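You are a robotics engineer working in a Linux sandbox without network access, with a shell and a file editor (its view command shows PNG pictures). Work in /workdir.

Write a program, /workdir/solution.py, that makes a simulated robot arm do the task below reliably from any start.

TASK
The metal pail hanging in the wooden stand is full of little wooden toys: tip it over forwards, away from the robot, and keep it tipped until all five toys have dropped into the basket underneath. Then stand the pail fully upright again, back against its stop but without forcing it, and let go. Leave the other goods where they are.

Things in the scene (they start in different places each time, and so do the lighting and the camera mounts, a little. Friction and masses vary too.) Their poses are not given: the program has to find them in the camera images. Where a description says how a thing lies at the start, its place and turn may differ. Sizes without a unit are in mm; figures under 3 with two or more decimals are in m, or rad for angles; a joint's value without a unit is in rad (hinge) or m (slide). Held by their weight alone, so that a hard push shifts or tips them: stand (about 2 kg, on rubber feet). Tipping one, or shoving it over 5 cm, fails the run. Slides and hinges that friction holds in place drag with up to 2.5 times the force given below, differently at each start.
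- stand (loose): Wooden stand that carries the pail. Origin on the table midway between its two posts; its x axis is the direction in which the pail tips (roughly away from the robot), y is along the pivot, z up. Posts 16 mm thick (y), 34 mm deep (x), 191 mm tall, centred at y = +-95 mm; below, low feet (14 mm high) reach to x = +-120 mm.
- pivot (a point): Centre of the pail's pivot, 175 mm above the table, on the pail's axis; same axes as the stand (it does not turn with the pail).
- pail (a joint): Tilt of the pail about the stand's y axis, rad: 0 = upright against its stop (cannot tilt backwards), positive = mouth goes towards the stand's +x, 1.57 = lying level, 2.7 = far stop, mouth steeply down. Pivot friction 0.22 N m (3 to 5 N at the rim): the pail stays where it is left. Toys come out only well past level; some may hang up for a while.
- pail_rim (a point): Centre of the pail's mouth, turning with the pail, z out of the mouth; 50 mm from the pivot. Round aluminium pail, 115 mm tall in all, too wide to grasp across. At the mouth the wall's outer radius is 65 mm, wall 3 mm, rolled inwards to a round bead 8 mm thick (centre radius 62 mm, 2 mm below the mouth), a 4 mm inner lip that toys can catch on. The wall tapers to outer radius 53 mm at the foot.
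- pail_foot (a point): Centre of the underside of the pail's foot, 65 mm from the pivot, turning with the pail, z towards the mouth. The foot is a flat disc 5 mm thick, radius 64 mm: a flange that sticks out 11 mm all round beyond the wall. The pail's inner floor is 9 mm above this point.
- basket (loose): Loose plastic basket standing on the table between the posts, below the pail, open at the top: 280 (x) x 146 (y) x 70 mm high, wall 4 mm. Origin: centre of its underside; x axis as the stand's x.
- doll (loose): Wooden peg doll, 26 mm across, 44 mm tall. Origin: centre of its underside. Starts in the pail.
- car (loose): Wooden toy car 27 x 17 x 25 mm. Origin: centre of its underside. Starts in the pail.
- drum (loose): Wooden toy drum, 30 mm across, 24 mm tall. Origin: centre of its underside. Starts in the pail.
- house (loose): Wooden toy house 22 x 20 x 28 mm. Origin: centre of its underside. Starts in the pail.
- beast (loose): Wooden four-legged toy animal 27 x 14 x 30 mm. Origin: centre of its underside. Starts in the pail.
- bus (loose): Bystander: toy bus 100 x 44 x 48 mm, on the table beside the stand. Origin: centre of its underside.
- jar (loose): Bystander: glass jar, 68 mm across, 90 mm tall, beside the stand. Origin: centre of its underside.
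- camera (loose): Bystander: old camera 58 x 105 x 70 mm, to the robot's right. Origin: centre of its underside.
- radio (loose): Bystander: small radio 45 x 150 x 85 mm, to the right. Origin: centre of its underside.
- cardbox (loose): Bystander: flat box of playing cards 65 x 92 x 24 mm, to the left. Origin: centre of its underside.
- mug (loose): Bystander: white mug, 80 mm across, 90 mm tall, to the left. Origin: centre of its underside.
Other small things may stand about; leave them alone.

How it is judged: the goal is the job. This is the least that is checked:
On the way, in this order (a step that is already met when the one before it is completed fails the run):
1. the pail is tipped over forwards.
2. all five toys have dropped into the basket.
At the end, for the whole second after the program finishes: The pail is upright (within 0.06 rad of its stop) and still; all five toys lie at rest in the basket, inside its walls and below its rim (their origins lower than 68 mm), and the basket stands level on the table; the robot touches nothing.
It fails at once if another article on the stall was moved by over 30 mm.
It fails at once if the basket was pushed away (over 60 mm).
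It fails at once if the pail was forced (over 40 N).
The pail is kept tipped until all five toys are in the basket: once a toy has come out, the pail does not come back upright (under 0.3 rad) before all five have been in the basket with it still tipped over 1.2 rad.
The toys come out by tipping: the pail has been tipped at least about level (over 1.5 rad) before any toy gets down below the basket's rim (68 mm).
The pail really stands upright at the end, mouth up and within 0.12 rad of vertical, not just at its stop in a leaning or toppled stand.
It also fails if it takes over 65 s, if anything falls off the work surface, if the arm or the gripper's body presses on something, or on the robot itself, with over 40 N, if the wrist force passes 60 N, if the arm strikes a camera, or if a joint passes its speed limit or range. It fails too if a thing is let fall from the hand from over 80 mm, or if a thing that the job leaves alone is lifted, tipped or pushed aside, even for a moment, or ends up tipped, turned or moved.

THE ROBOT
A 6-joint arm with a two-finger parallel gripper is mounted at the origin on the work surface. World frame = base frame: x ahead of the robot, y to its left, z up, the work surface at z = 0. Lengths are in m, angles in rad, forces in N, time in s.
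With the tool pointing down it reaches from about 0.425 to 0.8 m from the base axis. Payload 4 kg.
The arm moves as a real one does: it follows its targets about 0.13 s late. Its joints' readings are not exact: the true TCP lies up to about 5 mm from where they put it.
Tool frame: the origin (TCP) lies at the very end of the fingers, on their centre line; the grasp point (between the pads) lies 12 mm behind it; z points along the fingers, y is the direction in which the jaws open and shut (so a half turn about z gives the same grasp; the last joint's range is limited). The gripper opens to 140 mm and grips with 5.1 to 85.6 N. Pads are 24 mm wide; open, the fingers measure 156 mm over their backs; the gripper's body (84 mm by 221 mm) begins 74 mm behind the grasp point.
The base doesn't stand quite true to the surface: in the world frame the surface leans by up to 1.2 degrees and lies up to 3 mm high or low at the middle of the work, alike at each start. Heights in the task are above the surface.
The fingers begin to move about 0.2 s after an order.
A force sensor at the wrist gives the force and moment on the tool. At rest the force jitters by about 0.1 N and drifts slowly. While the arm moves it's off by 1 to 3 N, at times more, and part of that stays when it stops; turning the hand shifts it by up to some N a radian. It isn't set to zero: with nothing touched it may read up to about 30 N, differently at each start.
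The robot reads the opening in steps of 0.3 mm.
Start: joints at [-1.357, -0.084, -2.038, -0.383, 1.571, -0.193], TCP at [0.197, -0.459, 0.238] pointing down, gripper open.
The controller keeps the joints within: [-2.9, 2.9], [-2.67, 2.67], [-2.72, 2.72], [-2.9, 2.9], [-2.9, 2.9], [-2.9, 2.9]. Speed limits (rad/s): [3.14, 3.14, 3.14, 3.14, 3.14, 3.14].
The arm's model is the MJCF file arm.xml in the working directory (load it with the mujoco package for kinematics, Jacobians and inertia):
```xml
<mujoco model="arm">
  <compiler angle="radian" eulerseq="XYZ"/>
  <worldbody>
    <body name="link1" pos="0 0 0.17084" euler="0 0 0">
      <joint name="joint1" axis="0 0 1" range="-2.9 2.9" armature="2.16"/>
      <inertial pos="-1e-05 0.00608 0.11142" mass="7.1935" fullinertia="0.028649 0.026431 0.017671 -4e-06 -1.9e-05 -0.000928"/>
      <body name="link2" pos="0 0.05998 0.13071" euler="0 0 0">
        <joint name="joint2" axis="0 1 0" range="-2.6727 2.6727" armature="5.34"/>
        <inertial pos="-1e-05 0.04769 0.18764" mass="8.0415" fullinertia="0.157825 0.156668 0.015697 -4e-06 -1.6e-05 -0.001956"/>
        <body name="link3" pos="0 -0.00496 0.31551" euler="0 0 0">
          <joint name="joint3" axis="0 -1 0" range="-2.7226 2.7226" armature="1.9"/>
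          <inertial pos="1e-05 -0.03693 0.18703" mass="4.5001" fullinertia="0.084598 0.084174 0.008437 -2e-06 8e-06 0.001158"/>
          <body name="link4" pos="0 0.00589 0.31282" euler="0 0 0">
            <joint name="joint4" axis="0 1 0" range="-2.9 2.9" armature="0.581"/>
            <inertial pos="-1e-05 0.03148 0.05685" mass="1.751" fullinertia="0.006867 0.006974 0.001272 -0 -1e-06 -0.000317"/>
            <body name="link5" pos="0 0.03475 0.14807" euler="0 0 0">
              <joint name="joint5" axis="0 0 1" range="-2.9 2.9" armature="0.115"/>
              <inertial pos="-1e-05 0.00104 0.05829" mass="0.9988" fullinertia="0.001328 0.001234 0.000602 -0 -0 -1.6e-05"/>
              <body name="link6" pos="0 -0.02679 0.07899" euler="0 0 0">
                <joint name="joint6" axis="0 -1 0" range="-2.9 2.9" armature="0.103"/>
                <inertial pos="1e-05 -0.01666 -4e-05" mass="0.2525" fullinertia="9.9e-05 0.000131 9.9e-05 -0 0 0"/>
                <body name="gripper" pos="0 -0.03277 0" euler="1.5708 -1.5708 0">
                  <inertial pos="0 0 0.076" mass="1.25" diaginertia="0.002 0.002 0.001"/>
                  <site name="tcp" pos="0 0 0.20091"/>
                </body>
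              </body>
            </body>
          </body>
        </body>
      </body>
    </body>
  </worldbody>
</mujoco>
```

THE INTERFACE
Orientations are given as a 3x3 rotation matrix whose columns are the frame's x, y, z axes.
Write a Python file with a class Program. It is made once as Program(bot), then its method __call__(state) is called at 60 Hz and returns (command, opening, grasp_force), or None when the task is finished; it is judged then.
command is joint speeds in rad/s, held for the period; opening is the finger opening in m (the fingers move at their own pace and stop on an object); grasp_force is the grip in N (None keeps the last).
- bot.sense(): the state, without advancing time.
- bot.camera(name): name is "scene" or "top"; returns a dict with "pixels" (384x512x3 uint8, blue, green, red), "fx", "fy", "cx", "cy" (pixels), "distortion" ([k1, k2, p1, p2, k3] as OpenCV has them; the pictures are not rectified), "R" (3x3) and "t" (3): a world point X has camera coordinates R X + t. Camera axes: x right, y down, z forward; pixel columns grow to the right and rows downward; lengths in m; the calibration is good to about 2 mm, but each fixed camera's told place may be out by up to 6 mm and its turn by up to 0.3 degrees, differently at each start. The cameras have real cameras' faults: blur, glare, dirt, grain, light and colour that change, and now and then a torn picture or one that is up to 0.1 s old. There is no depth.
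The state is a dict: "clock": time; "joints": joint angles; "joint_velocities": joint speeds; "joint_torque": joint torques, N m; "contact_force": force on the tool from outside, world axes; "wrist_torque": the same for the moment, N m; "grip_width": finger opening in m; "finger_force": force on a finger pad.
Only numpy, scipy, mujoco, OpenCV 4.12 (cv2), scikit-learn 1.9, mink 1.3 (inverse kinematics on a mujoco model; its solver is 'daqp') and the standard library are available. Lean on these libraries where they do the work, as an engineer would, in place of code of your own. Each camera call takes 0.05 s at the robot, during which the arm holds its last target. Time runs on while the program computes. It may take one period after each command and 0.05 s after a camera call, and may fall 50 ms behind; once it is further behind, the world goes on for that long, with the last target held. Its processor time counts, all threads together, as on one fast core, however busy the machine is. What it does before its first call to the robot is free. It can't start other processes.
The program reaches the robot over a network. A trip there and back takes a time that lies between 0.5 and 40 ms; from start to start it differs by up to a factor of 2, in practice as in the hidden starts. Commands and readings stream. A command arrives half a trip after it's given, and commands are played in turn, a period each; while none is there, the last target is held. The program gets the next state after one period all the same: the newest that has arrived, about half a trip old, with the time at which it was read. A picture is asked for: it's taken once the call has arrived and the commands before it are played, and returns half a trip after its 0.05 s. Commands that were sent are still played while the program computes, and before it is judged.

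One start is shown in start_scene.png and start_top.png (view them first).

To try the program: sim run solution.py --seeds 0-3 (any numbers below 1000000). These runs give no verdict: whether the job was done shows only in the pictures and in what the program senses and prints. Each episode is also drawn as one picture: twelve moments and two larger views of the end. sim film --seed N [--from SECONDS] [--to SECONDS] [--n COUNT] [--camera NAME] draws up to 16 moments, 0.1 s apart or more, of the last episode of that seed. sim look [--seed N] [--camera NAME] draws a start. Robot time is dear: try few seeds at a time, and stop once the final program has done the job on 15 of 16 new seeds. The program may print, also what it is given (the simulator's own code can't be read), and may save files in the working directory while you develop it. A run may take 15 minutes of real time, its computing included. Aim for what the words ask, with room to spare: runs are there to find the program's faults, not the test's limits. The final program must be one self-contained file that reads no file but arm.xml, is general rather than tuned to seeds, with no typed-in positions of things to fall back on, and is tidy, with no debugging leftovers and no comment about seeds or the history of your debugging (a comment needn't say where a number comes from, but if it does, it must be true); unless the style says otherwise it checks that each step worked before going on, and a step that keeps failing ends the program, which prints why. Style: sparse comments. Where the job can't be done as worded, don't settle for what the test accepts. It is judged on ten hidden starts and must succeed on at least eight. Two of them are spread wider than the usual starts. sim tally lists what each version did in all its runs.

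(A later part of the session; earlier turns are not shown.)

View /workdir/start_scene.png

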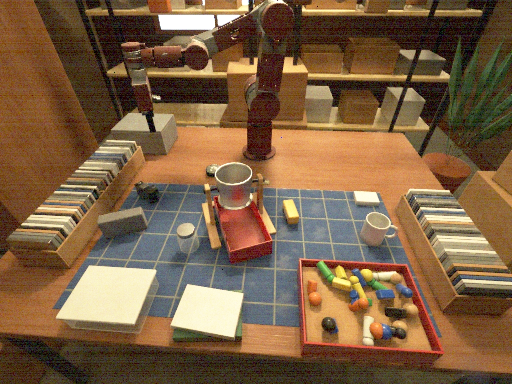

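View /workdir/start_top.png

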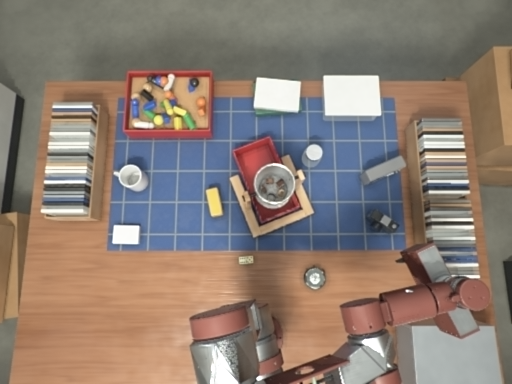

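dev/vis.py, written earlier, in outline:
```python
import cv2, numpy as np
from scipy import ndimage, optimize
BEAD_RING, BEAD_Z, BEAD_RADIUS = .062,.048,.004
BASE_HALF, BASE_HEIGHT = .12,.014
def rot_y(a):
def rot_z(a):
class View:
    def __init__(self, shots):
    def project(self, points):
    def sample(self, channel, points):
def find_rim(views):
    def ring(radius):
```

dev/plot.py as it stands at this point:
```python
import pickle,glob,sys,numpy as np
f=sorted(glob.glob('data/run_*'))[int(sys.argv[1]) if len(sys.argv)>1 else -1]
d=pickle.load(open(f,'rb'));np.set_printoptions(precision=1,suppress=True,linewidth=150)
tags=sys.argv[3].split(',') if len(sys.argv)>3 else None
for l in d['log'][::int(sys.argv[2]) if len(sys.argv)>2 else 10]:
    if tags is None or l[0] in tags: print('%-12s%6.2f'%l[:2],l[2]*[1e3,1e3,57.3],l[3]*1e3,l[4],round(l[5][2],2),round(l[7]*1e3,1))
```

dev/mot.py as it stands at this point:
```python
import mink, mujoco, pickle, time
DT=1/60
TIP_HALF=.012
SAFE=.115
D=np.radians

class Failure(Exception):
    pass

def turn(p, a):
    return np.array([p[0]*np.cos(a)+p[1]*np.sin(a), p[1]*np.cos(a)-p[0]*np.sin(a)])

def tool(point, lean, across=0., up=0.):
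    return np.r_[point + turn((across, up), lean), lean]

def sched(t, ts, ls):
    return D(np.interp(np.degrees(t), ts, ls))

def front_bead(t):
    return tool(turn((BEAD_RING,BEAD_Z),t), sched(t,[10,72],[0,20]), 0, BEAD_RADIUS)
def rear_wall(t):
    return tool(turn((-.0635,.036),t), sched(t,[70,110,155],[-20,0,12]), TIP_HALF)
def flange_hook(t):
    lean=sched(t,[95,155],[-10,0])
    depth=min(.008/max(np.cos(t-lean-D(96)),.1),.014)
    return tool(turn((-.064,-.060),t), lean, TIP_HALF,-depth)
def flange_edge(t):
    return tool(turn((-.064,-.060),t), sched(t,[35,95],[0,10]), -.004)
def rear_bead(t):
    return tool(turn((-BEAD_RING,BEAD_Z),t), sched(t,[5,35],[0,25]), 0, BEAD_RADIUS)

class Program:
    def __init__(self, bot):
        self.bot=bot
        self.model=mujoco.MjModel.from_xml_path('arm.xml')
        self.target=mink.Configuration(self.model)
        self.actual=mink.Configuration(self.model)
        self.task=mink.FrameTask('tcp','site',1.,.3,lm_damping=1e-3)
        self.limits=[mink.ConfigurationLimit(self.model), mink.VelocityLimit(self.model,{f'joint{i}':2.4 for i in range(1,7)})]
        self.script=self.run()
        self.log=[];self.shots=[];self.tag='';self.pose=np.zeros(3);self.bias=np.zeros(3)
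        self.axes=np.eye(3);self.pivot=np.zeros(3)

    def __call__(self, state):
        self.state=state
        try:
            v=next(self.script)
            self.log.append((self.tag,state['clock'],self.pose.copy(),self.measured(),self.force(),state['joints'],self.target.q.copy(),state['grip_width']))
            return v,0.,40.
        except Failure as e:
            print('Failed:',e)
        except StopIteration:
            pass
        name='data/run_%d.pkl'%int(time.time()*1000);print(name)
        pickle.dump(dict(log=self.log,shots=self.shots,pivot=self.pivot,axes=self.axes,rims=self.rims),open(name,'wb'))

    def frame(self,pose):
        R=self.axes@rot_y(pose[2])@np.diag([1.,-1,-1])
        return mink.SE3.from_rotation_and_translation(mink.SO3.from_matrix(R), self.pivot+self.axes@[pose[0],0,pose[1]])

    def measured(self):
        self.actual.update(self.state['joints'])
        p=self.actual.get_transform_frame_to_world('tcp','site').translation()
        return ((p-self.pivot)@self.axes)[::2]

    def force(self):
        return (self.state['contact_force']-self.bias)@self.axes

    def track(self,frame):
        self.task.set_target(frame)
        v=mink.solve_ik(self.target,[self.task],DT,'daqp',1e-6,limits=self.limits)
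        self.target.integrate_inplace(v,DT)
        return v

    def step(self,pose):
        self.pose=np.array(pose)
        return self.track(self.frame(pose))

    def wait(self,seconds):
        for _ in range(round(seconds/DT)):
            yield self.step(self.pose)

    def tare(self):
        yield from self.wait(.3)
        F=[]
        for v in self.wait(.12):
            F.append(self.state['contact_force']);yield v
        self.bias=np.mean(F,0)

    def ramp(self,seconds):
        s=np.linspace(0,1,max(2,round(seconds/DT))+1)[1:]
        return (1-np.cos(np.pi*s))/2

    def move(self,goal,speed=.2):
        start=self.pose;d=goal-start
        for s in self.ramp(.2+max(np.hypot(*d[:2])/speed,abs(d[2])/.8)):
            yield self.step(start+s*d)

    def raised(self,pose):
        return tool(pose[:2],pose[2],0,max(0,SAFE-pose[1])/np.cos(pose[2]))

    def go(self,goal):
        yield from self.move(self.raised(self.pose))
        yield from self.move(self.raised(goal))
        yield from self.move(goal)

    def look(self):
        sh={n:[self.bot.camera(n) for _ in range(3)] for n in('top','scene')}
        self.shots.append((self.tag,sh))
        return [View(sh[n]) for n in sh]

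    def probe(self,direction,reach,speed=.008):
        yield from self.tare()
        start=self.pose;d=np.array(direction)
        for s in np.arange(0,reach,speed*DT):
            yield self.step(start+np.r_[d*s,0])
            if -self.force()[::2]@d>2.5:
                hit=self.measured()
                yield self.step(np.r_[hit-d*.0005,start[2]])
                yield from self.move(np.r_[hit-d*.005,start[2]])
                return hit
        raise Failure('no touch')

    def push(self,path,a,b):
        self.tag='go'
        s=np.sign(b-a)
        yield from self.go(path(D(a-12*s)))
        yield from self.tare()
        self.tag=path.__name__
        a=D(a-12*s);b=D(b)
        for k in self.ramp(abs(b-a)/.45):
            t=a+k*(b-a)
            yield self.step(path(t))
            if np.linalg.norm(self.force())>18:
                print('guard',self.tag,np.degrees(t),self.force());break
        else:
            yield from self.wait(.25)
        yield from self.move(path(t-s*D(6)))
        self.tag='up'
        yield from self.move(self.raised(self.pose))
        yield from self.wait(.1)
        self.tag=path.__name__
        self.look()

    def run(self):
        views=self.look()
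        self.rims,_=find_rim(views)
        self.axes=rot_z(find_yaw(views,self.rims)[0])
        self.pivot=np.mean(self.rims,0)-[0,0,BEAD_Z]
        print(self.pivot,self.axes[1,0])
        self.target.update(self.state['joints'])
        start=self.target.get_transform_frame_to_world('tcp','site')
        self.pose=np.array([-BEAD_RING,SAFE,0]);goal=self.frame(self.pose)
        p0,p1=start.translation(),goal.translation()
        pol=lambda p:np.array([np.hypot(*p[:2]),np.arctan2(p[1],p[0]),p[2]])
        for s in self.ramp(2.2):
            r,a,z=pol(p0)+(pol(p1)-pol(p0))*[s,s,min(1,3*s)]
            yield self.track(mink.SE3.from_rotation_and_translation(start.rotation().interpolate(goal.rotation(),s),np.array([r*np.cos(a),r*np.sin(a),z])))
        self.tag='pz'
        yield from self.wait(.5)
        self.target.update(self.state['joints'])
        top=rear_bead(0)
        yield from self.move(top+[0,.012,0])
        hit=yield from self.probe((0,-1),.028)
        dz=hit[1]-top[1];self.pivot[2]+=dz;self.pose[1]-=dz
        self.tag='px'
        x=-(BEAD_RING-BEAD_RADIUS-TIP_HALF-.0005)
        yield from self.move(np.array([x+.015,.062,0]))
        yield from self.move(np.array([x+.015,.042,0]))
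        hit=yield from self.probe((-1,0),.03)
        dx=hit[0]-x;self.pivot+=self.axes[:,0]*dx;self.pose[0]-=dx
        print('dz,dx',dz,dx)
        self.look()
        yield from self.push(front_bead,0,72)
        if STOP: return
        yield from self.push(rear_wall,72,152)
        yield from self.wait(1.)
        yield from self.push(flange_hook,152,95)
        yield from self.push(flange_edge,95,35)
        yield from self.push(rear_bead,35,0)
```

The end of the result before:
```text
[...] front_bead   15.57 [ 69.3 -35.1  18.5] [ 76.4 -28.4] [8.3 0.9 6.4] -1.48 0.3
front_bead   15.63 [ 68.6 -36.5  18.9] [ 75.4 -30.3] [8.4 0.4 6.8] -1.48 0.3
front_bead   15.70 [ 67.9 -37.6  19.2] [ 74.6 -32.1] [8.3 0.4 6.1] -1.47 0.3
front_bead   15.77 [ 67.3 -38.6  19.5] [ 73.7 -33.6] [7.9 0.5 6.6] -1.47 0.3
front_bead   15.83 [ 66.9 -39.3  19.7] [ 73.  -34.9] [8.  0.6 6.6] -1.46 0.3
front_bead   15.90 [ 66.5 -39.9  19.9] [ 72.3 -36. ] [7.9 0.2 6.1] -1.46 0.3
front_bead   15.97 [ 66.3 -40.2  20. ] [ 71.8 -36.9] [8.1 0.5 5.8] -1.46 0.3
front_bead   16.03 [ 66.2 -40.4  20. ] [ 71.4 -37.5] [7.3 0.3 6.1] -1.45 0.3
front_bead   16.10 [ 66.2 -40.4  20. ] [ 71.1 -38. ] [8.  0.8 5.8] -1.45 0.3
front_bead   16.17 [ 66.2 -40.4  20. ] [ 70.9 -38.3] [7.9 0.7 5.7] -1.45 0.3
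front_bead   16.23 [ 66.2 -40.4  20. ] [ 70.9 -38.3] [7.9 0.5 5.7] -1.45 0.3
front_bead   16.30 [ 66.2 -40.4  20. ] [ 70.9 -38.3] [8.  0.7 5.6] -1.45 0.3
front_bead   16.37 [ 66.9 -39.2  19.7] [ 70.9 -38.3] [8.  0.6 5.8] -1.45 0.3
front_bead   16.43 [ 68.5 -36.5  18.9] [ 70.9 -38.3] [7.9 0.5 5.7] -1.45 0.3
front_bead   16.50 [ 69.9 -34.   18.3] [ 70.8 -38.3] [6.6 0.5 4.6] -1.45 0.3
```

```bash
cd /workdir; (sed '/^if __name__/,$d' dev/vis.py; echo STOP=False; cat dev/mot.py) > dev/t1.py; sim run dev/t1.py --seeds 9 ; python dev/plot.py -1 9 rear_wall,flange_hook,flange_edge,rear_bead
cat > dev/shots.py <<'E'
import pickle,glob,sys,numpy as np,cv2
sys.path.insert(0,'dev');from vis import *
rows=[]
for k in sys.argv[1:]:
  d=pickle.load(open(sorted(glob.glob('data/run_*'))[int(k)],'rb'))
  for n in('scene','top'):
    row=[]
    for tag,sh in d['shots'][2:]:
        v=View(sh[n]);u=v.project(d['pivot']-[0,0,.04]).astype(int)
        row.append(cv2.resize(v.image[u[1]-60:u[1]+60,u[0]-45:u[0]+45],None,fx=4,fy=4,interpolation=cv2.INTER_CUBIC))
    rows.append(np.hstack(row))
cv2.imwrite('dev/z.png',np.vstack(rows))
E
python dev/shots.py -1
```

View /workdir/dev/z.png

```text
seed 9: ran (44.44 s, 0.23 s of it while the program computed)
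  peaks (forces smoothed over 0.04 s; joint_speed as a share of its limit): {'wrist_N': 22.03, 'joint_speed': 0.68}
  printed:
    [5.17522065e-01 1.11714878e-04 1.75000003e-01] 0.24929065889458854
    dz,dx -0.003426908818673677 -0.0023674223935414504
    guard rear_bead 0.24359753505301926 [-6.21439971  5.39467781 16.81540231]
    data/run_1799220385428.pkl
seed 9 drawn, picture: /workdir/pics/film_19_9.png
1 run
rear_wall    20.15 [ 10.7  77.1 -20. ] [11.2 78.7] [ 0.1 -0.  -0. ] -2.34 0.3
rear_wall    20.30 [ 11.3  77.1 -20. ] [11.  77.8] [-0.1  0.   0. ] -2.34 0.3
rear_wall    20.45 [ 13.   77.1 -20. ] [11.2 76.8] [-0.1  0.   0.2] -2.34 0.3
rear_wall    20.60 [ 15.6  77.  -20. ] [12.9 76.9] [-0.1 -0.1  0.3] -2.33 0.3
rear_wall    20.75 [ 19.1  76.7 -20. ] [15.6 76.9] [ 0.  -0.3  0.3] -2.32 0.3
rear_wall    20.90 [ 23.5  76.1 -20. ] [19.  76.7] [-5.   0.7  3.7] -2.31 0.3
rear_wall    21.05 [ 28.8  74.6 -17.9] [23.3 76.7] [-7.7 -0.1  6.2] -2.3 0.3
rear_wall    21.20 [ 34.6  72.5 -15.6] [28.6 75.5] [-6.9 -0.4  5.2] -2.25 0.3
rear_wall    21.35 [ 40.8  69.6 -13. ] [34.5 73.6] [-7.9 -1.   5.8] -2.2 0.3
rear_wall    21.50 [ 47.2  66.  -10.3] [40.8 70.7] [-7.6 -0.7  6.1] -2.13 0.3
rear_wall    21.65 [53.6 61.4 -7.4] [47.2 67. ] [-7.2 -0.1  6.1] -2.07 0.3
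rear_wall    21.80 [59.7 56.1 -4.4] [53.7 62.4] [-5.8 -0.3  7.5] -1.99 0.3
rear_wall    21.95 [65.3 50.2 -1.3] [59.9 57.1] [-5.7 -0.9  7.2] -1.92 0.3
rear_wall    22.10 [70.3 43.8  0.9] [65.6 51. ] [-5.5 -0.8  7.5] -1.84 0.3
rear_wall    22.25 [74.5 37.2  2.5] [70.9 44.6] [-5.2 -0.4  7.5] -1.79 0.3
rear_wall    22.40 [77.9 30.5  4. ] [75.4 38.3] [-4.2 -0.9  9. ] -1.74 0.3
rear_wall    22.55 [80.5 23.9  5.4] [79.1 31.6] [-2.  -1.   8.5] -1.71 0.3
rear_wall    22.70 [82.4 17.7  6.7] [82.4 25.4] [-1.  -1.1  8.5] -1.67 0.3
rear_wall    22.85 [83.6 12.   7.9] [84.5 19.2] [-0.5 -1.2  9.3] -1.64 0.3
rear_wall    23.00 [84.3  6.9  8.9] [85.9 13.3] [ 0.8 -0.3  8.5] -1.62 0.3
rear_wall    23.15 [84.7  2.7  9.8] [86.9  8.3] [ 1.2 -1.3  9.1] -1.6 0.3
rear_wall    23.30 [84.8 -0.6 10.4] [87.6  4.1] [ 2.8 -1.1  8.1] -1.58 0.3
rear_wall    23.45 [84.8 -2.8 10.9] [87.8  0.8] [ 3.2 -0.9  8.1] -1.57 0.3
rear_wall    23.60 [84.7 -4.1 11.2] [87.9 -1.6] [ 3.4 -1.1  7.9] -1.56 0.3
rear_wall    23.75 [84.7 -4.3 11.2] [87.9 -3. ] [ 3.5 -0.9  7.6] -1.55 0.3
rear_wall    23.90 [84.7 -4.3 11.2] [87.9 -3.3] [ 3.5 -1.2  7.8] -1.55 0.3
rear_wall    24.05 [84.7 -1.2 10.6] [87.9 -3.3] [ 3.5 -1.3  7.8] -1.55 0.3
rear_wall    25.54 [103.4 115.    9.6] [103.5 114.2] [-0.1 -0.2  0.1] -1.25 0.3
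rear_wall    25.69 [103.4 115.    9.6] [103.6 114.4] [-0.  -0.3  0.4] -1.25 0.3
rear_wall    25.84 [103.4 115.    9.6] [103.6 114.5] [-0.3 -0.1 -0.1] -1.25 0.3
rear_wall    25.99 [103.4 115.    9.6] [103.7 114.8] [-0.1 -0.2  0.3] -1.25 0.3
rear_wall    26.14 [103.4 115.    9.6] [103.6 114.9] [-0.1 -0.2  0. ] -1.25 0.3
rear_wall    26.29 [103.4 115.    9.6] [103.6 114.9] [-0.  -0.1  0.1] -1.25 0.3
rear_wall    26.44 [103.4 115.    9.6] [103.6 115. ] [-0.1 -0.2  0.2] -1.25 0.3
flange_hook  28.09 [56.8 61.4  0. ] [57.4 62.2] [-0.1  0.2 -0.1] -1.82 0.3
flange_hook  28.24 [55.3 62.3  0. ] [57.1 61.7] [0.  0.2 0.1] -1.82 0.3
flange_hook  28.39 [52.4 63.9  0. ] [55.6 61.8] [0.6 0.4 0.2] -1.82 0.3
flange_hook  28.54 [48.2 65.9  0. ] [52.8 63.7] [ 0.4 -0.  -0.3] -1.83 0.3
flange_hook  28.69 [42.6 68.3 -0.2] [48.6 65.9] [ 0.3 -0.1 -0.1] -1.84 0.3
flange_hook  28.84 [36.  71.1 -1. ] [42.9 68.1] [-0.3 -0.3  0.1] -1.86 0.3
flange_hook  28.99 [28.2 74.4 -1.9] [36.2 70.9] [ 0.4 -0.1 -0.1] -1.89 0.3
flange_hook  29.14 [19.7 76.8 -2.9] [29.1 74.6] [ 6.1 -1.  -2.5] -1.93 0.3
flange_hook  29.29 [10.7 78.1 -3.9] [20.5 76.7] [ 5.  -1.  -3.6] -1.97 0.3
flange_hook  29.44 [ 1.6 78.3 -4.9] [11.7 78.3] [ 5.6 -0.  -3. ] -2.01 0.3
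flange_hook  29.59 [-7.3 77.4 -5.9] [ 2.7 78.9] [ 6.1 -1.1 -2.7] -2.06 0.3
flange_hook  29.74 [-15.5  75.6  -6.8] [-6.1 78.2] [ 5.8  0.4 -2.4] -2.11 0.3
flange_hook  29.89 [-22.8  73.2  -7.7] [-14.3  76.7] [ 6.9 -0.  -3.1] -2.16 0.3
flange_hook  30.04 [-28.9  70.5  -8.4] [-21.5  74.7] [ 7.5  0.9 -3. ] -2.2 0.3
flange_hook  30.19 [-33.9  67.8  -9. ] [-27.6  72.2] [ 7.9  0.1 -2. ] -2.24 0.3
flange_hook  30.34 [-37.5  65.5  -9.5] [-32.4  69.8] [ 8.3 -0.  -3.2] -2.27 0.3
flange_hook  30.49 [-39.8  63.9  -9.8] [-36.1  67.7] [ 7.8  0.3 -2.3] -2.29 0.3
flange_hook  30.64 [-40.9  63.1 -10. ] [-38.4  66.1] [ 8.3  0.3 -2.1] -2.31 0.3
flange_hook  30.79 [-41.   63.1 -10. ] [-39.6  65.3] [ 7.9  0.5 -1.6] -2.32 0.3
flange_hook  30.94 [-41.   63.1 -10. ] [-39.7  65.2] [ 8.   0.5 -1.9] -2.32 0.3
flange_hook  31.09 [-36.1  66.3  -9.3] [-39.7  65.2] [ 7.5  0.5 -2.1] -2.32 0.3
flange_edge  33.93 [-43.3  79.1  10. ] [-42.3  79.7] [-0.1 -0.2  0.2] -1.87 0.3
flange_edge  34.08 [-45.4  78.   10. ] [-43.1  78.6] [-0.1 -0.2  0.1] -1.87 0.3
flange_edge  34.23 [-48.7  76.2  10. ] [-45.1  77.8] [-0.  -0.3 -0.1] -1.88 0.3
flange_edge  34.38 [-53.   73.4  10. ] [-48.3  76.2] [ 0.4 -0.2  0.2] -1.89 0.3
flange_edge  34.53 [-58.1  69.7  10. ] [-52.6  73.6] [ 0.2  0.1 -0.1] -1.91 0.3
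flange_edge  34.68 [-63.8  64.8   9.2] [-56.   71.6] [4.  0.9 4.4] -1.94 0.3
flange_edge  34.83 [-69.5  58.8   8.3] [-62.4  66.4] [1.2 0.9 5.8] -1.98 0.3
flange_edge  34.98 [-75.1  51.9   7.3] [-68.3  60.6] [-0.3  1.8  6.8] -2.03 0.3
flange_edge  35.13 [-80.1  44.1   6.3] [-74.   53.6] [-2.3  2.3  7.8] -2.08 0.3
flange_edge  35.28 [-84.2  35.8   5.3] [-79.3  45.7] [-2.2  3.2  7.9] -2.14 0.3
flange_edge  35.43 [-87.5  27.2   4.3] [-83.7  37.2] [-3.3  3.3  6.9] -2.19 0.3
flange_edge  35.58 [-89.7  18.8   3.4] [-87.2  28.5] [-4.2  3.2  6.6] -2.24 0.3
flange_edge  35.73 [-91.1  10.9   2.5] [-89.6  20. ] [-3.4  3.   6. ] -2.28 0.3
flange_edge  35.88 [-91.6   3.8   1.8] [-90.8  12.6] [-3.4  2.8  5.9] -2.32 0.3
flange_edge  36.03 [-91.7  -2.2   1.1] [-91.5   5.5] [-3.1  3.2  5.4] -2.35 0.3
flange_edge  36.18 [-91.4  -7.    0.6] [-91.4  -0.5] [-2.   3.1  5.4] -2.37 0.3
flange_edge  36.33 [-91.1 -10.3   0.2] [-91.3  -5.6] [-2.5  3.   5. ] -2.39 0.3
flange_edge  36.48 [-90.9 -12.1   0. ] [-90.9  -9.5] [-2.5  2.5  5.4] -2.41 0.3
flange_edge  36.63 [-90.8 -12.4   0. ] [-90.7 -11.7] [-2.3  2.5  4.6] -2.41 0.3
flange_edge  36.78 [-90.8 -12.4   0. ] [-90.6 -12.2] [-2.3  2.7  4.8] -2.41 0.3
flange_edge  36.93 [-91.1  -9.3   0.3] [-90.6 -12.3] [-2.3  2.8  4.9] -2.41 0.3
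flange_edge  37.08 [-91.7  -3.2   1. ] [-92.7 -11.4] [-1.  -0.2 -0.8] -2.4 0.3
rear_bead    40.23 [-6.  81.7 25. ] [-5.1 81.7] [-0.3 -0.2 -0.2] -1.36 0.3
rear_bead    40.38 [-8.4 81.4 25. ] [-5.7 81.6] [-0.3 -0.1  0. ] -1.36 0.3
rear_bead    40.52 [-12.8  80.7  25. ] [-8.1 81.3] [ 0.  -0.  -0.4] -1.37 0.3
rear_bead    40.67 [-18.7  79.3  25. ] [-12.4  80.7] [ 0.4 -0.6 -0.5] -1.39 0.3
rear_bead    40.83 [-25.9  77.2  22.3] [-18.2  79.5] [ 0.   0.  -0.3] -1.42 0.3
rear_bead    40.98 [-33.7  74.1  17.4] [-22.8  78.7] [ 5.1 -0.5  2.9] -1.52 0.3
rear_bead    41.12 [-41.2  70.1  12.3] [-30.4  77.3] [ 5.7 -0.8  3.9] -1.67 0.3
rear_bead    41.27 [-48.1  65.5   7.5] [-38.1  74.1] [4.4 0.1 4.5] -1.82 0.3
rear_bead    41.42 [-53.7  60.9   3.1] [-45.   70.2] [4.4 1.6 5.7] -1.96 0.3
rear_bead    41.58 [-58.   56.8   0. ] [-50.7  66.2] [2.5 1.  8.5] -2.08 0.3
rear_bead    41.73 [-60.6  53.7   0. ] [-55.6  62.1] [-1.6  2.   9.7] -2.17 0.3
rear_bead    41.88 [-61.7  52.3   0. ] [-57.7  60.1] [-6.2  5.4 16.8] -2.19 0.3
rear_bead    42.02 [-57.4  57.3   0.8] [-58.7  59. ] [-9.3  6.1 18.1] -2.19 0.3
[ WARN:0@0.611] global loadsave.cpp:1063 imwrite_ Unsupported depth image for selected encoder is fallbacked to CV_8U.
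```

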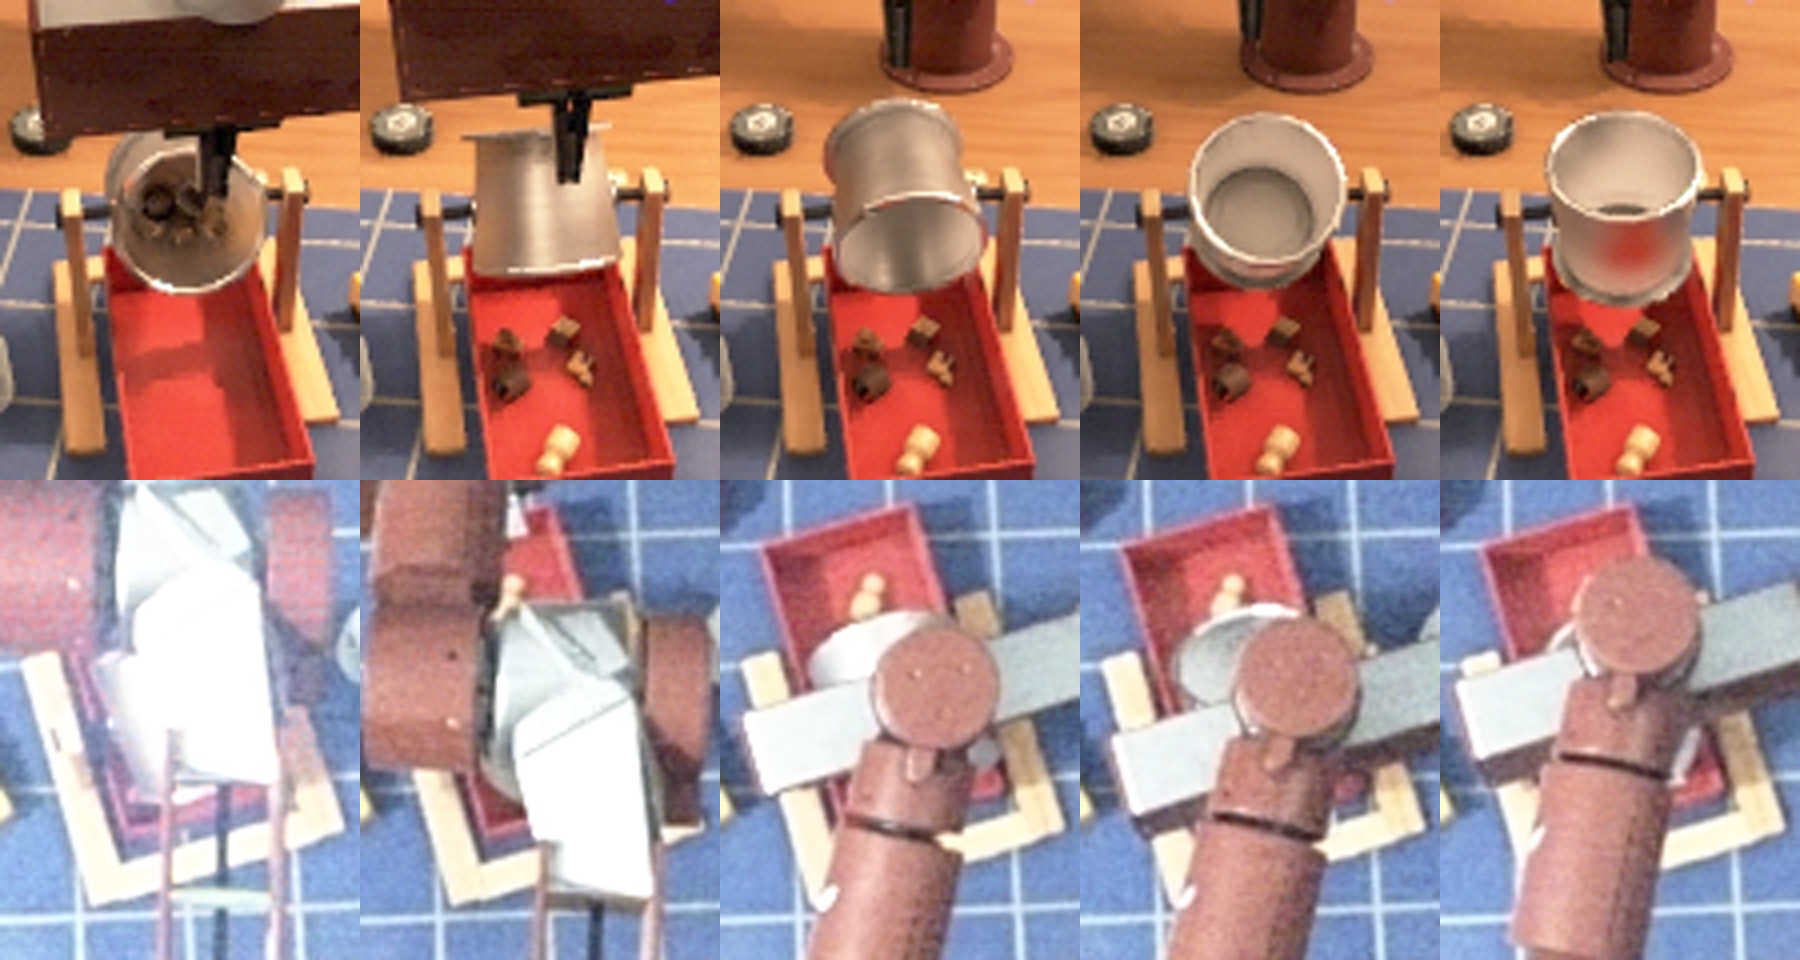

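```bash
cd /workdir; cat > dev/comp.py <<'E'
import pickle,glob,numpy as np,mujoco,sys
np.set_printoptions(precision=2,suppress=True,linewidth=170)
d=pickle.load(open(sorted(glob.glob('data/run_*'))[-1],'rb'));L=d['log']
m=mujoco.MjModel.from_xml_path('arm.xml');D=mujoco.MjData(m)
for i in range(20,len(L),8):
    l=L[i]
    if l[0] in('front_bead','rear_bead','flange_edge') and (np.linalg.norm(l[4])>3 or l[0]=='rear_bead'):
        D.qpos[:]=l[5];mujoco.mj_forward(m,D);J=np.zeros((3,6));mujoco.mj_jacSite(m,D,J,None,0)
        y=((D.site_xpos[0]-d['pivot'])@d['axes'])[1]
        print(l[0],round(l[1],2),1e3*(l[5]-L[i-10][6]),J.T@d['axes']@l[4],(L[i-9][6]-L[i-10][6])[1:4]*60,round(y*1e3,1))
E
python dev/comp.py
cat > dev/tilt.py <<'E'
import pickle,glob,sys,numpy as np,cv2
sys.path.insert(0,'dev');from vis import *
def score(v,pivot,axes,t,g):
    a=np.linspace(0,2*np.pi,72,endpoint=False);ring=np.c_[BEAD_RING*np.cos(a),BEAD_RING*np.sin(a),0*a+BEAD_Z+.001]
    uv=v.project(ring@(axes@rot_y(t)).T+pivot);T=np.roll(uv,1,0)-np.roll(uv,-1,0);N=T[:,::-1]*[1,-1]/np.linalg.norm(T,axis=1)[:,None]
    f=lambda u:ndimage.map_coordinates(g,u.T[::-1],order=1)
    return np.clip(f(uv)-(f(uv+2*N)+f(uv-2*N))/2,-40,40).mean()
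d=pickle.load(open(sorted(glob.glob('data/run_*'))[int(sys.argv[1])],'rb'))
ts=np.radians(np.arange(-6,160,.5))
for tag,sh in d['shots']:
    v=View(sh['scene']);g=v.image.min(2)
    s=np.array([score(v,d['rims'][1]-[0,0,BEAD_Z],d['axes'],t,g) for t in ts]);k=s.argmax()
    print(tag,np.degrees(ts[k]).round(1),s[k].round(1),s[abs(ts-ts[k])>.15].max().round(1))
E
python dev/tilt.py -1
```

```text
front_bead 13.83 [ 0.92  0.68  0.69 -1.52 -0.72  0.09] [ 0.17 -2.98  1.37 -0.25 -0.1  -0.  ] [ 0.12  0.02 -0.1 ] 0.1
front_bead 13.97 [ 0.92  0.31  1.5  -2.54 -0.45  0.1 ] [ 0.12 -3.81  2.52 -0.89 -0.07 -0.  ] [ 0.12  0.01 -0.11] -0.1
front_bead 14.1 [ 1.71  1.97  6.86  3.75 -1.56  0.94] [ 0.77 -4.1   2.48 -0.81  0.19 -0.  ] [0.22 0.27 0.24] 0.0
front_bead 14.23 [ 1.31  1.03  3.87 -1.44  0.05  0.4 ] [ 0.31 -4.15  2.59 -0.85 -0.01 -0.  ] [0.23 0.28 0.25] 0.1
front_bead 14.37 [ 1.36  1.09  3.88 -2.57  0.68  0.31] [ 0.72 -4.46  3.31 -1.27  0.22 -0.  ] [0.23 0.28 0.25] 0.2
front_bead 14.5 [ 1.46  1.13  4.19 -3.27  1.23  0.29] [ 0.64 -4.51  3.58 -1.44  0.2  -0.  ] [0.23 0.27 0.25] 0.2
front_bead 14.63 [ 1.57  1.13  4.54 -3.99  1.81  0.29] [ 0.95 -5.36  4.62 -1.97  0.35  0.  ] [0.22 0.26 0.25] 0.3
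front_bead 14.77 [ 1.67  1.14  4.89 -4.78  2.44  0.29] [ 0.85 -5.55  5.18 -2.34  0.34  0.  ] [0.21 0.24 0.24] 0.4
front_bead 14.9 [ 1.78  1.17  5.25 -5.65  3.09  0.32] [ 1.36 -6.02  5.99 -2.83  0.58  0.  ] [0.19 0.22 0.23] 0.5
front_bead 15.03 [ 1.9   1.2   5.57 -6.59  3.77  0.35] [ 1.87 -5.6   6.29 -3.22  0.87  0.  ] [0.18 0.2  0.22] 0.6
front_bead 15.17 [ 2.    1.26  5.9  -7.57  4.45  0.38] [ 1.44 -5.83  7.12 -3.82  0.72  0.  ] [0.16 0.17 0.2 ] 0.7
front_bead 15.3 [ 2.02  1.32  5.84 -7.86  4.43  0.35] [ 1.59 -5.24  6.51 -3.53  0.78  0.  ] [0.14 0.15 0.18] 0.7
front_bead 15.43 [ 1.93  1.47  5.47 -7.9   4.27  0.32] [ 1.34 -4.77  6.1  -3.38  0.66  0.  ] [0.12 0.13 0.16] 0.6
front_bead 15.57 [ 1.87  1.5   5.21 -7.97  4.13  0.29] [ 1.61 -4.93  6.05 -3.28  0.74  0.  ] [0.09 0.1  0.14] 0.6
front_bead 15.7 [ 1.83  1.53  5.02 -8.1   4.09  0.25] [ 1.28 -4.79  5.99 -3.29  0.6   0.  ] [0.07 0.08 0.11] 0.6
front_bead 15.83 [ 1.79  1.53  4.79 -8.16  3.99  0.21] [ 1.35 -5.06  6.04 -3.23  0.59  0.  ] [0.05 0.06 0.08] 0.5
front_bead 15.97 [ 1.76  1.53  4.63 -8.31  4.01  0.18] [ 1.35 -4.62  5.76 -3.16  0.61  0.  ] [0.03 0.04 0.05] 0.5
front_bead 16.1 [ 1.74  1.46  4.47 -8.39  3.95  0.14] [ 1.49 -4.58  5.66 -3.1   0.66  0.  ] [0.02 0.02 0.02] 0.5
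front_bead 16.23 [ 1.75  1.51  4.55 -8.35  3.97  0.17] [ 1.32 -4.52  5.61 -3.07  0.59  0.  ] [0. 0. 0.] 0.5
front_bead 16.37 [ 1.76  1.57  4.69 -8.16  3.93  0.22] [ 1.34 -4.59  5.68 -3.11  0.6   0.  ] [0. 0. 0.] 0.5
front_bead 16.5 [ 1.74  1.18  3.08 -9.63  3.66  0.39] [ 1.11 -3.71  4.63 -2.55  0.5   0.  ] [-0.07 -0.08 -0.11] 0.5
flange_edge 34.63 [ 0.42 -0.85 -1.37 -2.66  0.88 -0.41] [ 0.44 -1.32  2.33 -1.33  0.33  0.  ] [-0.09 -0.17 -0.08] 0.3
flange_edge 34.77 [ 0.6  -2.62 -1.09 -5.74  1.65 -0.83] [ 0.63 -2.38  3.4  -1.7   0.38  0.  ] [-0.17 -0.31 -0.23] 0.0
flange_edge 34.9 [ 0.52 -2.46 -1.91 -3.66  0.27 -0.6 ] [ 0.38 -2.6   2.84 -1.09  0.11 -0.  ] [-0.17 -0.33 -0.26] 0.1
flange_edge 35.03 [ 0.59 -2.68 -1.73 -3.5   0.38 -0.55] [ 0.67 -2.74  2.68 -0.89  0.23 -0.  ] [-0.16 -0.35 -0.29] 0.1
flange_edge 35.17 [ 0.64 -2.72 -1.83 -3.04  0.18 -0.49] [ 0.93 -3.26  2.77 -0.72  0.3  -0.  ] [-0.14 -0.35 -0.32] 0.1
flange_edge 35.3 [ 0.69 -2.64 -1.96 -2.58 -0.02 -0.43] [ 1.03 -3.1   2.51 -0.61  0.35 -0.  ] [-0.11 -0.35 -0.34] 0.2
flange_edge 35.43 [ 0.74 -2.46 -2.06 -2.17 -0.15 -0.36] [ 0.97 -2.53  1.62 -0.18  0.28 -0.  ] [-0.08 -0.33 -0.36] 0.3
flange_edge 35.57 [ 0.79 -2.25 -2.07 -1.81 -0.18 -0.29] [ 0.78 -2.1   1.02  0.07  0.16 -0.  ] [-0.05 -0.31 -0.37] 0.3
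flange_edge 35.7 [ 0.84 -2.05 -1.9  -1.61 -0.18 -0.23] [ 1.12 -2.12  1.26 -0.16  0.42 -0.  ] [-0.01 -0.28 -0.37] 0.4
flange_edge 35.83 [ 0.86 -2.72 -1.88 -1.19 -0.07 -0.18] [ 1.04 -1.86  0.89 -0.03  0.37 -0.  ] [ 0.02 -0.25 -0.35] 0.4
flange_edge 35.97 [ 0.91 -3.48 -1.4  -1.01 -0.2  -0.13] [ 1.14 -1.78  0.62  0.09  0.4  -0.  ] [ 0.05 -0.21 -0.33] 0.3
flange_edge 36.1 [ 0.88 -3.44 -1.17 -0.73 -0.34 -0.1 ] [ 0.7  -1.74  1.37 -0.48  0.29 -0.  ] [ 0.06 -0.17 -0.3 ] 0.2
flange_edge 36.23 [ 0.82 -3.28 -0.76 -0.4  -0.4  -0.06] [ 0.77 -1.81  1.17 -0.36  0.28 -0.  ] [ 0.06 -0.13 -0.25] 0.1
flange_edge 36.37 [ 0.81 -2.24 -0.42 -0.19 -0.27 -0.03] [ 0.71 -1.71  0.92 -0.25  0.23 -0.  ] [ 0.06 -0.09 -0.19] 0.2
flange_edge 36.5 [ 0.78 -1.02  0.02  0.05 -0.07  0.  ] [ 0.81 -1.66  0.91 -0.28  0.3  -0.  ] [ 0.04 -0.06 -0.13] 0.2
flange_edge 36.63 [ 0.79 -0.48  0.37  0.45 -0.01  0.04] [ 0.71 -1.46  0.72 -0.2   0.25 -0.  ] [ 0.02 -0.03 -0.06] 0.3
flange_edge 36.77 [ 0.79 -0.22  0.39  0.28  0.01  0.03] [ 0.84 -1.57  0.83 -0.25  0.33 -0.  ] [ 0. -0. -0.] 0.3
flange_edge 36.9 [ 0.77 -0.05  0.18 -0.24  0.06 -0.  ] [ 0.91 -1.5   0.7  -0.19  0.36 -0.  ] [-0.  0.  0.] 0.3
rear_bead 40.14 [ 1.05  0.74  1.   -0.14  0.24  0.23] [-0.14  0.04 -0.1   0.07 -0.07 -0.  ] [-0.  0.  0.] 0.4
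rear_bead 40.27 [ 0.81  0.4   0.37 -0.46  0.15  0.1 ] [-0.09 -0.01 -0.04  0.05 -0.05 -0.  ] [-0.  0.  0.] 0.3
rear_bead 40.41 [ 0.58 -0.34 -0.81 -0.83  0.04 -0.09] [-0.07 -0.16  0.18 -0.08 -0.04 -0.  ] [-0.04 -0.05 -0.02] 0.3
rear_bead 40.54 [ 0.5  -0.83 -1.46 -1.01 -0.01 -0.18] [ 0.15  0.2  -0.08 -0.05  0.09  0.  ] [-0.08 -0.11 -0.03] 0.3
rear_bead 40.67 [ 0.44 -1.25 -1.89 -1.19 -0.05 -0.23] [-0.22  0.21  0.02 -0.15 -0.09  0.  ] [-0.11 -0.16 -0.05] 0.3
rear_bead 40.81 [ 0.4  -1.5  -2.21 -1.38 -0.06 -0.26] [-0.11 -0.07  0.06 -0.01 -0.06 -0.  ] [-0.13 -0.2  -0.07] 0.3
rear_bead 40.94 [ -1.1   -8.54 -13.88 -19.03   3.95  -3.54] [ 0.54 -1.38  2.84 -1.94  0.29  0.  ] [-0.67 -1.04 -0.89] -0.1
rear_bead 41.08 [  0.06  -5.99  -3.92 -11.39   2.61  -1.75] [ 0.52 -2.26  3.6  -2.08  0.26  0.  ] [-0.67 -1.05 -0.94] -0.3
rear_bead 41.21 [ 0.1  -6.28 -2.5  -9.22  2.42 -1.32] [ 0.83 -2.59  3.85 -2.06  0.45  0.  ] [-0.64 -1.02 -0.94] -0.3
rear_bead 41.34 [ 0.2  -6.44 -1.31 -8.01  2.54 -1.04] [ 0.59 -2.19  3.49 -1.91  0.4   0.  ] [-0.57 -0.94 -0.91] -0.2
rear_bead 41.48 [ 0.44 -6.54  0.01 -6.74  2.5  -0.72] [ 1.03 -3.    3.99 -1.93  0.62  0.  ] [-0.47 -0.83 -0.83] -0.2
rear_bead 41.61 [ 0.81 -6.65  1.45 -5.3   2.25 -0.38] [ 0.71 -3.92  4.69 -2.11  0.41  0.  ] [-0.36 -0.68 -0.72] -0.2
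rear_bead 41.74 [ 3.17 -3.26  9.88  7.06 -2.59  2.18] [ 0.89 -4.56  4.29 -1.59  0.33 -0.  ] [-0.04 -0.11 -0.07] -0.2
rear_bead 41.88 [ 1.86 -7.3   4.72 -1.49  0.84  0.25] [ 1.58 -7.    5.7  -1.81  0.47 -0.  ] [-0.02 -0.07 -0.05] -0.3
rear_bead 42.01 [ 2.37 -7.36  6.26 -0.48  0.51  0.37] [ 1.51 -8.02  5.67 -1.44  0.2  -0.  ] [-0.01 -0.03 -0.02] -0.3
 0.0 37.6 11.6
px 0.0 30.6 8.6
front_bead 67.5 20.5 5.4
rear_wall 125.5 16.3 11.9
flange_hook 159.5 10.2 9.5
flange_edge 33.5 37.6 8.0
rear_bead 7.5 35.9 21.2
```

```bash
cd /workdir; python - <<'E'
s=open('dev/mot.py').read()
s=s[:s.index("        yield from self.push(front_bead")]+'''
        self.tag='prof'
        for z in (.048,.045,.036,.028):
            yield from self.move(np.array([x+.005,z,0]))
            hit=yield from self.probe((-1,0),.02,.006)
            print('side',np.round(hit*1e3,1),self.force().round(1))
        yield from self.move(np.array([x+.005,.057,0]))
        for u in (14,10,6,2,-2,-6,-10,-14):
            yield from self.move(np.array([self.pose[0],.056,0]))
            yield from self.move(np.array([-.062+u*.001,.056,0]))
            hit=yield from self.probe((0,-1),.012,.006)
            print('tip',u,np.round(hit*1e3,1),self.log[-18][4].round(1))
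        yield from self.move(np.array([-.062,.1,0]))
        start=self.frame(self.pose)
        goal=mink.SE3.from_rotation_and_translation(mink.SO3.from_matrix(rot_z(np.pi/2)@np.diag([1.,-1,-1])),np.array([.76,0.,.36]))
        for s in self.ramp(2.):
            yield self.track(start.interpolate(goal,s))
        for _ in range(20): yield self.track(goal)
        self.look()
'''
open('dev/mot2.py','w').write(s)
E
(sed '/^if __name__/,$d' dev/vis.py; cat dev/mot2.py) > dev/t2.py; sim run dev/t2.py --seeds 9; python -c "
import pickle,glob,sys,numpy as np,cv2
sys.path.insert(0,'dev');from vis import *
d=pickle.load(open(sorted(glob.glob('data/run_*'))[-1],'rb'))
v=View(d['shots'][-1][1]['scene']);u=v.project(np.array([.76,0,.40])).astype(int)
cv2.imwrite('dev/z.png',(255*(cv2.resize(v.image[u[1]-45:u[1]+35,u[0]-40:u[0]+40],None,fx=10,fy=10,interpolation=cv2.INTER_CUBIC).clip(0,255)/255)**.6).astype('u1'))"
```

View /workdir/dev/z.png

```text
seed 9: ran (39.63 s, 0.23 s of it while the program computed)
  peaks (forces smoothed over 0.04 s; joint_speed as a share of its limit): {'wrist_N': 6.41, 'joint_speed': 0.41}
  printed:
    [5.17522065e-01 1.11714878e-04 1.75000003e-01] 0.24929065889458854
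    dz,dx -0.003426908818673677 -0.0023674223935414504
    side [-46.5  48.3] [-0.1 -0.2  0. ]
    side [-45.6  45.3] [ 0.  -0.2  0.6]
    side [-45.1  36.3] [-0.4 -0.   0.2]
    side [-44.8  28.3] [0.3 0.3 0.3]
    tip 14 [-47.5  50.9] [-0.4  0.2  1.8]
    tip 10 [-51.7  52. ] [-0.3 -0.1  0.9]
    tip 6 [-55.6  52. ] [0.3 0.2 0.8]
    tip 2 [-59.6  52. ] [-0.6  0.3  1.1]
    tip -2 [-63.6  52. ] [-0.7  0.4  1.2]
    tip -6 [-67.6  52. ] [-0.1  0.3  1. ]
    tip -10 [-71.6  52. ] [-0.4  0.3  0.9]
    tip -14 [-75.5  50.7] [-0.7  0.3  1.8]
    data/run_1799220497733.pkl
seed 9 drawn, picture: /workdir/pics/film_20_9.png
1 run
```

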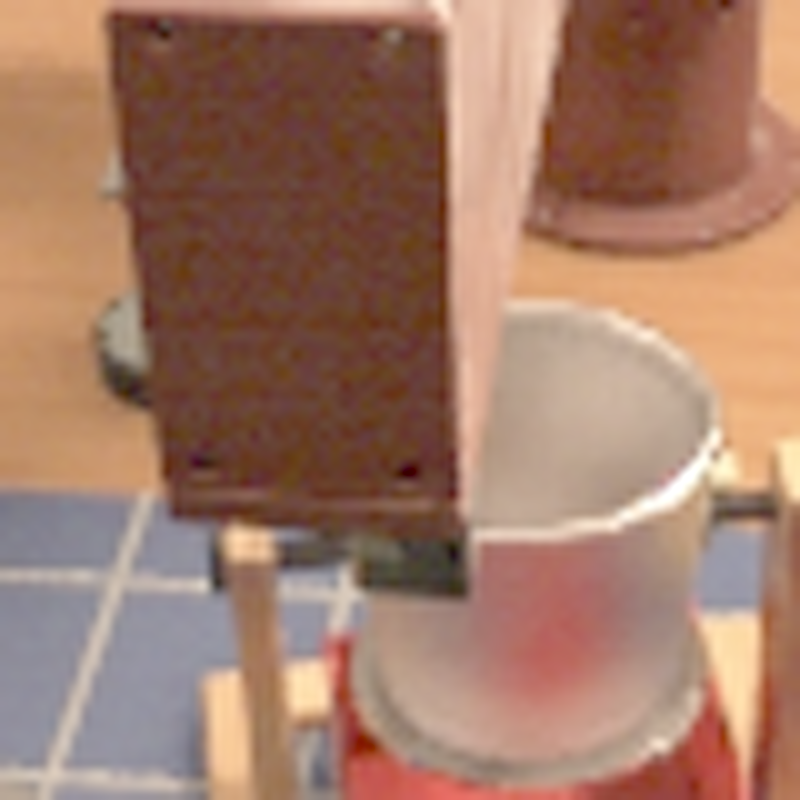

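```bash
cd /workdir; ls . dev data | head -50; cat > dev/reach.py <<'E'
import sys,numpy as np,mink,mujoco
sys.path.insert(0,'dev');from vis import rot_y,rot_z
m=mujoco.MjModel.from_xml_path('arm.xml');task=mink.FrameTask('tcp','site',1.,.3,lm_damping=1e-3)
def ik(piv,yaw,p):
    c=mink.Configuration(m);c.update(np.array([0,-.1,-2,-.35,1.57,0]));A=rot_z(yaw)
    task.set_target(mink.SE3.from_rotation_and_translation(mink.SO3.from_matrix(A@rot_y(np.radians(p[2]))@np.diag([1.,-1,-1])),piv+A@[p[0]/1e3,0,p[1]/1e3]))
    for _ in range(150):
        v=mink.solve_ik(c,[task],1,'daqp',1e-4);c.integrate_inplace(v*min(1,.1/max(abs(v).max(),1e-9)),1)
    return c.q[2] if np.linalg.norm(task.compute_error(c))<1e-3 else np.nan
P={'Aend':(64,-44,20),'Amid':(79,0,10),'Aup':(120,115,0),'B-20':(11,77,-20),'B-12':(11,77,-12),'Bend':(85,-8,12),'H-25':(-37,66,-25),'H-15':(-37,66,-15),'H-5':(-37,66,-5),'D0':(-91,-12,0),'D5':(-91,-12,5),'E25':(-6,82,25),'E20':(-6,82,20)}
print(' '*12,' '.join('%6s'%k for k in P))
for r in(.40,.42,.45,.48,.52,.56,.6,.63,.66,.68):
  for yaw in(0,-.6,.6):
    print('%5.2f %5.1f '%(r,yaw),' '.join('%6.2f'%ik(np.array([r,0,.172]),yaw,p) for p in P.values()))
E
python dev/reach.py
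```

```text
.:
arm.xml
data
dev
pics
start_scene.png
start_top.png

data:
cap_1799219866514.pkl
cap_1799219866540.pkl
cap_1799220051648.pkl
cap_1799220052531.pkl
cap_1799220052642.pkl
cap_1799220052666.pkl
cap_1799220058179.pkl
cap_1799220059227.pkl
cap_1799220059244.pkl
cap_1799220059716.pkl
cap_1799220065211.pkl
cap_1799220065703.pkl
cap_1799220065876.pkl
cap_1799220066643.pkl
cap_1799220070996.pkl
cap_1799220071133.pkl
run_1799220235700.pkl
run_1799220289349.pkl
run_1799220385428.pkl
run_1799220497733.pkl

dev:
cap.py
comp.py
mot.py
mot2.py
p0.py
plot.py
s.png
shots.py
t.png
t1.py
t2.py
tilt.py
vis.py
z.png
               Aend   Amid    Aup   B-20   B-12   Bend   H-25   H-15    H-5     D0     D5    E25    E20
 0.40   0.0   -1.91  -2.02  -1.86  -2.66  -2.50  -1.96    nan  -2.68  -2.48  -2.70  -2.61  -1.74  -1.85
 0.40  -0.6   -1.99  -2.07  -1.91  -2.62  -2.48  -2.03    nan  -2.63  -2.46  -2.67  -2.59  -1.79  -1.89
 0.40   0.6   -2.01  -2.09  -1.91  -2.56  -2.44  -2.05  -2.67  -2.56  -2.44  -2.67  -2.61  -1.86  -1.95
 0.42   0.0   -1.84  -1.95  -1.80  -2.62  -2.46  -1.89    nan  -2.64  -2.45  -2.67  -2.57  -1.68  -1.80
 0.42  -0.6   -1.92  -2.01  -1.85  -2.57  -2.43  -1.96    nan  -2.59  -2.42  -2.62  -2.54  -1.74  -1.84
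 0.42   0.6   -1.94  -2.02  -1.85  -2.52  -2.40  -1.98  -2.66  -2.54  -2.40  -2.62  -2.56  -1.80  -1.89
 0.45   0.0   -1.72  -1.84  -1.70  -2.54  -2.38  -1.78    nan  -2.58  -2.38  -2.60  -2.50  -1.58  -1.70
 0.45  -0.6   -1.81  -1.91  -1.75  -2.49  -2.35  -1.86  -2.68  -2.52  -2.35  -2.55  -2.47  -1.64  -1.75
 0.45   0.6   -1.83  -1.92  -1.75  -2.45  -2.33  -1.87  -2.61  -2.48  -2.34  -2.55  -2.48  -1.70  -1.80
 0.48   0.0   -1.60  -1.73  -1.59  -2.46  -2.30  -1.67  -2.70  -2.51  -2.31  -2.52  -2.42  -1.47  -1.60
 0.48  -0.6   -1.69  -1.80  -1.65  -2.40  -2.27  -1.75  -2.60  -2.45  -2.27  -2.47  -2.39  -1.54  -1.66
 0.48   0.6   -1.72  -1.81  -1.65  -2.38  -2.25  -1.76  -2.55  -2.41  -2.26  -2.47  -2.40  -1.60  -1.70
 0.52   0.0   -1.42  -1.57  -1.43  -2.34  -2.18  -1.50  -2.58  -2.40  -2.20  -2.41  -2.30  -1.31  -1.45
 0.52  -0.6   -1.53  -1.64  -1.50  -2.28  -2.15  -1.59  -2.48  -2.33  -2.16  -2.35  -2.27  -1.39  -1.52
 0.52   0.6   -1.55  -1.66  -1.50  -2.26  -2.13  -1.60  -2.45  -2.31  -2.15  -2.35  -2.28  -1.45  -1.56
 0.56   0.0   -1.22  -1.39  -1.25  -2.21  -2.05  -1.31  -2.46  -2.29  -2.08  -2.29  -2.18  -1.12  -1.28
 0.56  -0.6   -1.34  -1.47  -1.33  -2.15  -2.02  -1.41  -2.35  -2.21  -2.04  -2.23  -2.14  -1.22  -1.36
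 0.56   0.6   -1.37  -1.49  -1.33  -2.14  -2.01  -1.43  -2.34  -2.19  -2.03  -2.23  -2.15  -1.27  -1.40
 0.60   0.0   -0.99  -1.18  -1.04  -2.07  -1.92  -1.10  -2.33  -2.16  -1.95  -2.15  -2.05  -0.89  -1.09
 0.60  -0.6   -1.13  -1.29  -1.14  -2.01  -1.88  -1.21  -2.22  -2.08  -1.91  -2.09  -2.00  -1.01  -1.17
 0.60   0.6   -1.16  -1.30  -1.14  -2.01  -1.87  -1.23  -2.21  -2.07  -1.90  -2.09  -2.01  -1.08  -1.22
 0.63   0.0   -0.77  -1.01  -0.85  -1.96  -1.81  -0.90  -2.22  -2.06  -1.84  -2.05  -1.94  -0.67  -0.91
 0.63  -0.6   -0.95  -1.13  -0.97  -1.90  -1.77  -1.04  -2.12  -1.98  -1.80  -1.99  -1.90  -0.83  -1.02
 0.63   0.6   -0.98  -1.14  -0.97  -1.90  -1.76  -1.06  -2.11  -1.97  -1.79  -1.99  -1.90  -0.90  -1.06
 0.66   0.0   -0.45  -0.80  -0.61  -1.85  -1.69  -0.66  -2.12  -1.95  -1.73  -1.94  -1.83  -0.31  -0.69
 0.66  -0.6   -0.72  -0.94  -0.76  -1.79  -1.65  -0.84  -2.01  -1.87  -1.69  -1.88  -1.78  -0.58  -0.83
 0.66   0.6   -0.76  -0.95  -0.76  -1.79  -1.64  -0.86  -2.01  -1.86  -1.68  -1.88  -1.79  -0.67  -0.88
 0.68   0.0     nan  -0.62  -0.36  -1.77  -1.61  -0.43  -2.05  -1.88  -1.66  -1.87  -1.75    nan  -0.50
 0.68  -0.6   -0.52  -0.80  -0.59  -1.71  -1.57  -0.68  -1.93  -1.79  -1.61  -1.80  -1.70  -0.34  -0.67
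 0.68   0.6   -0.57  -0.81  -0.59  -1.71  -1.56  -0.70  -1.94  -1.78  -1.60  -1.80  -1.71  -0.47  -0.74
```

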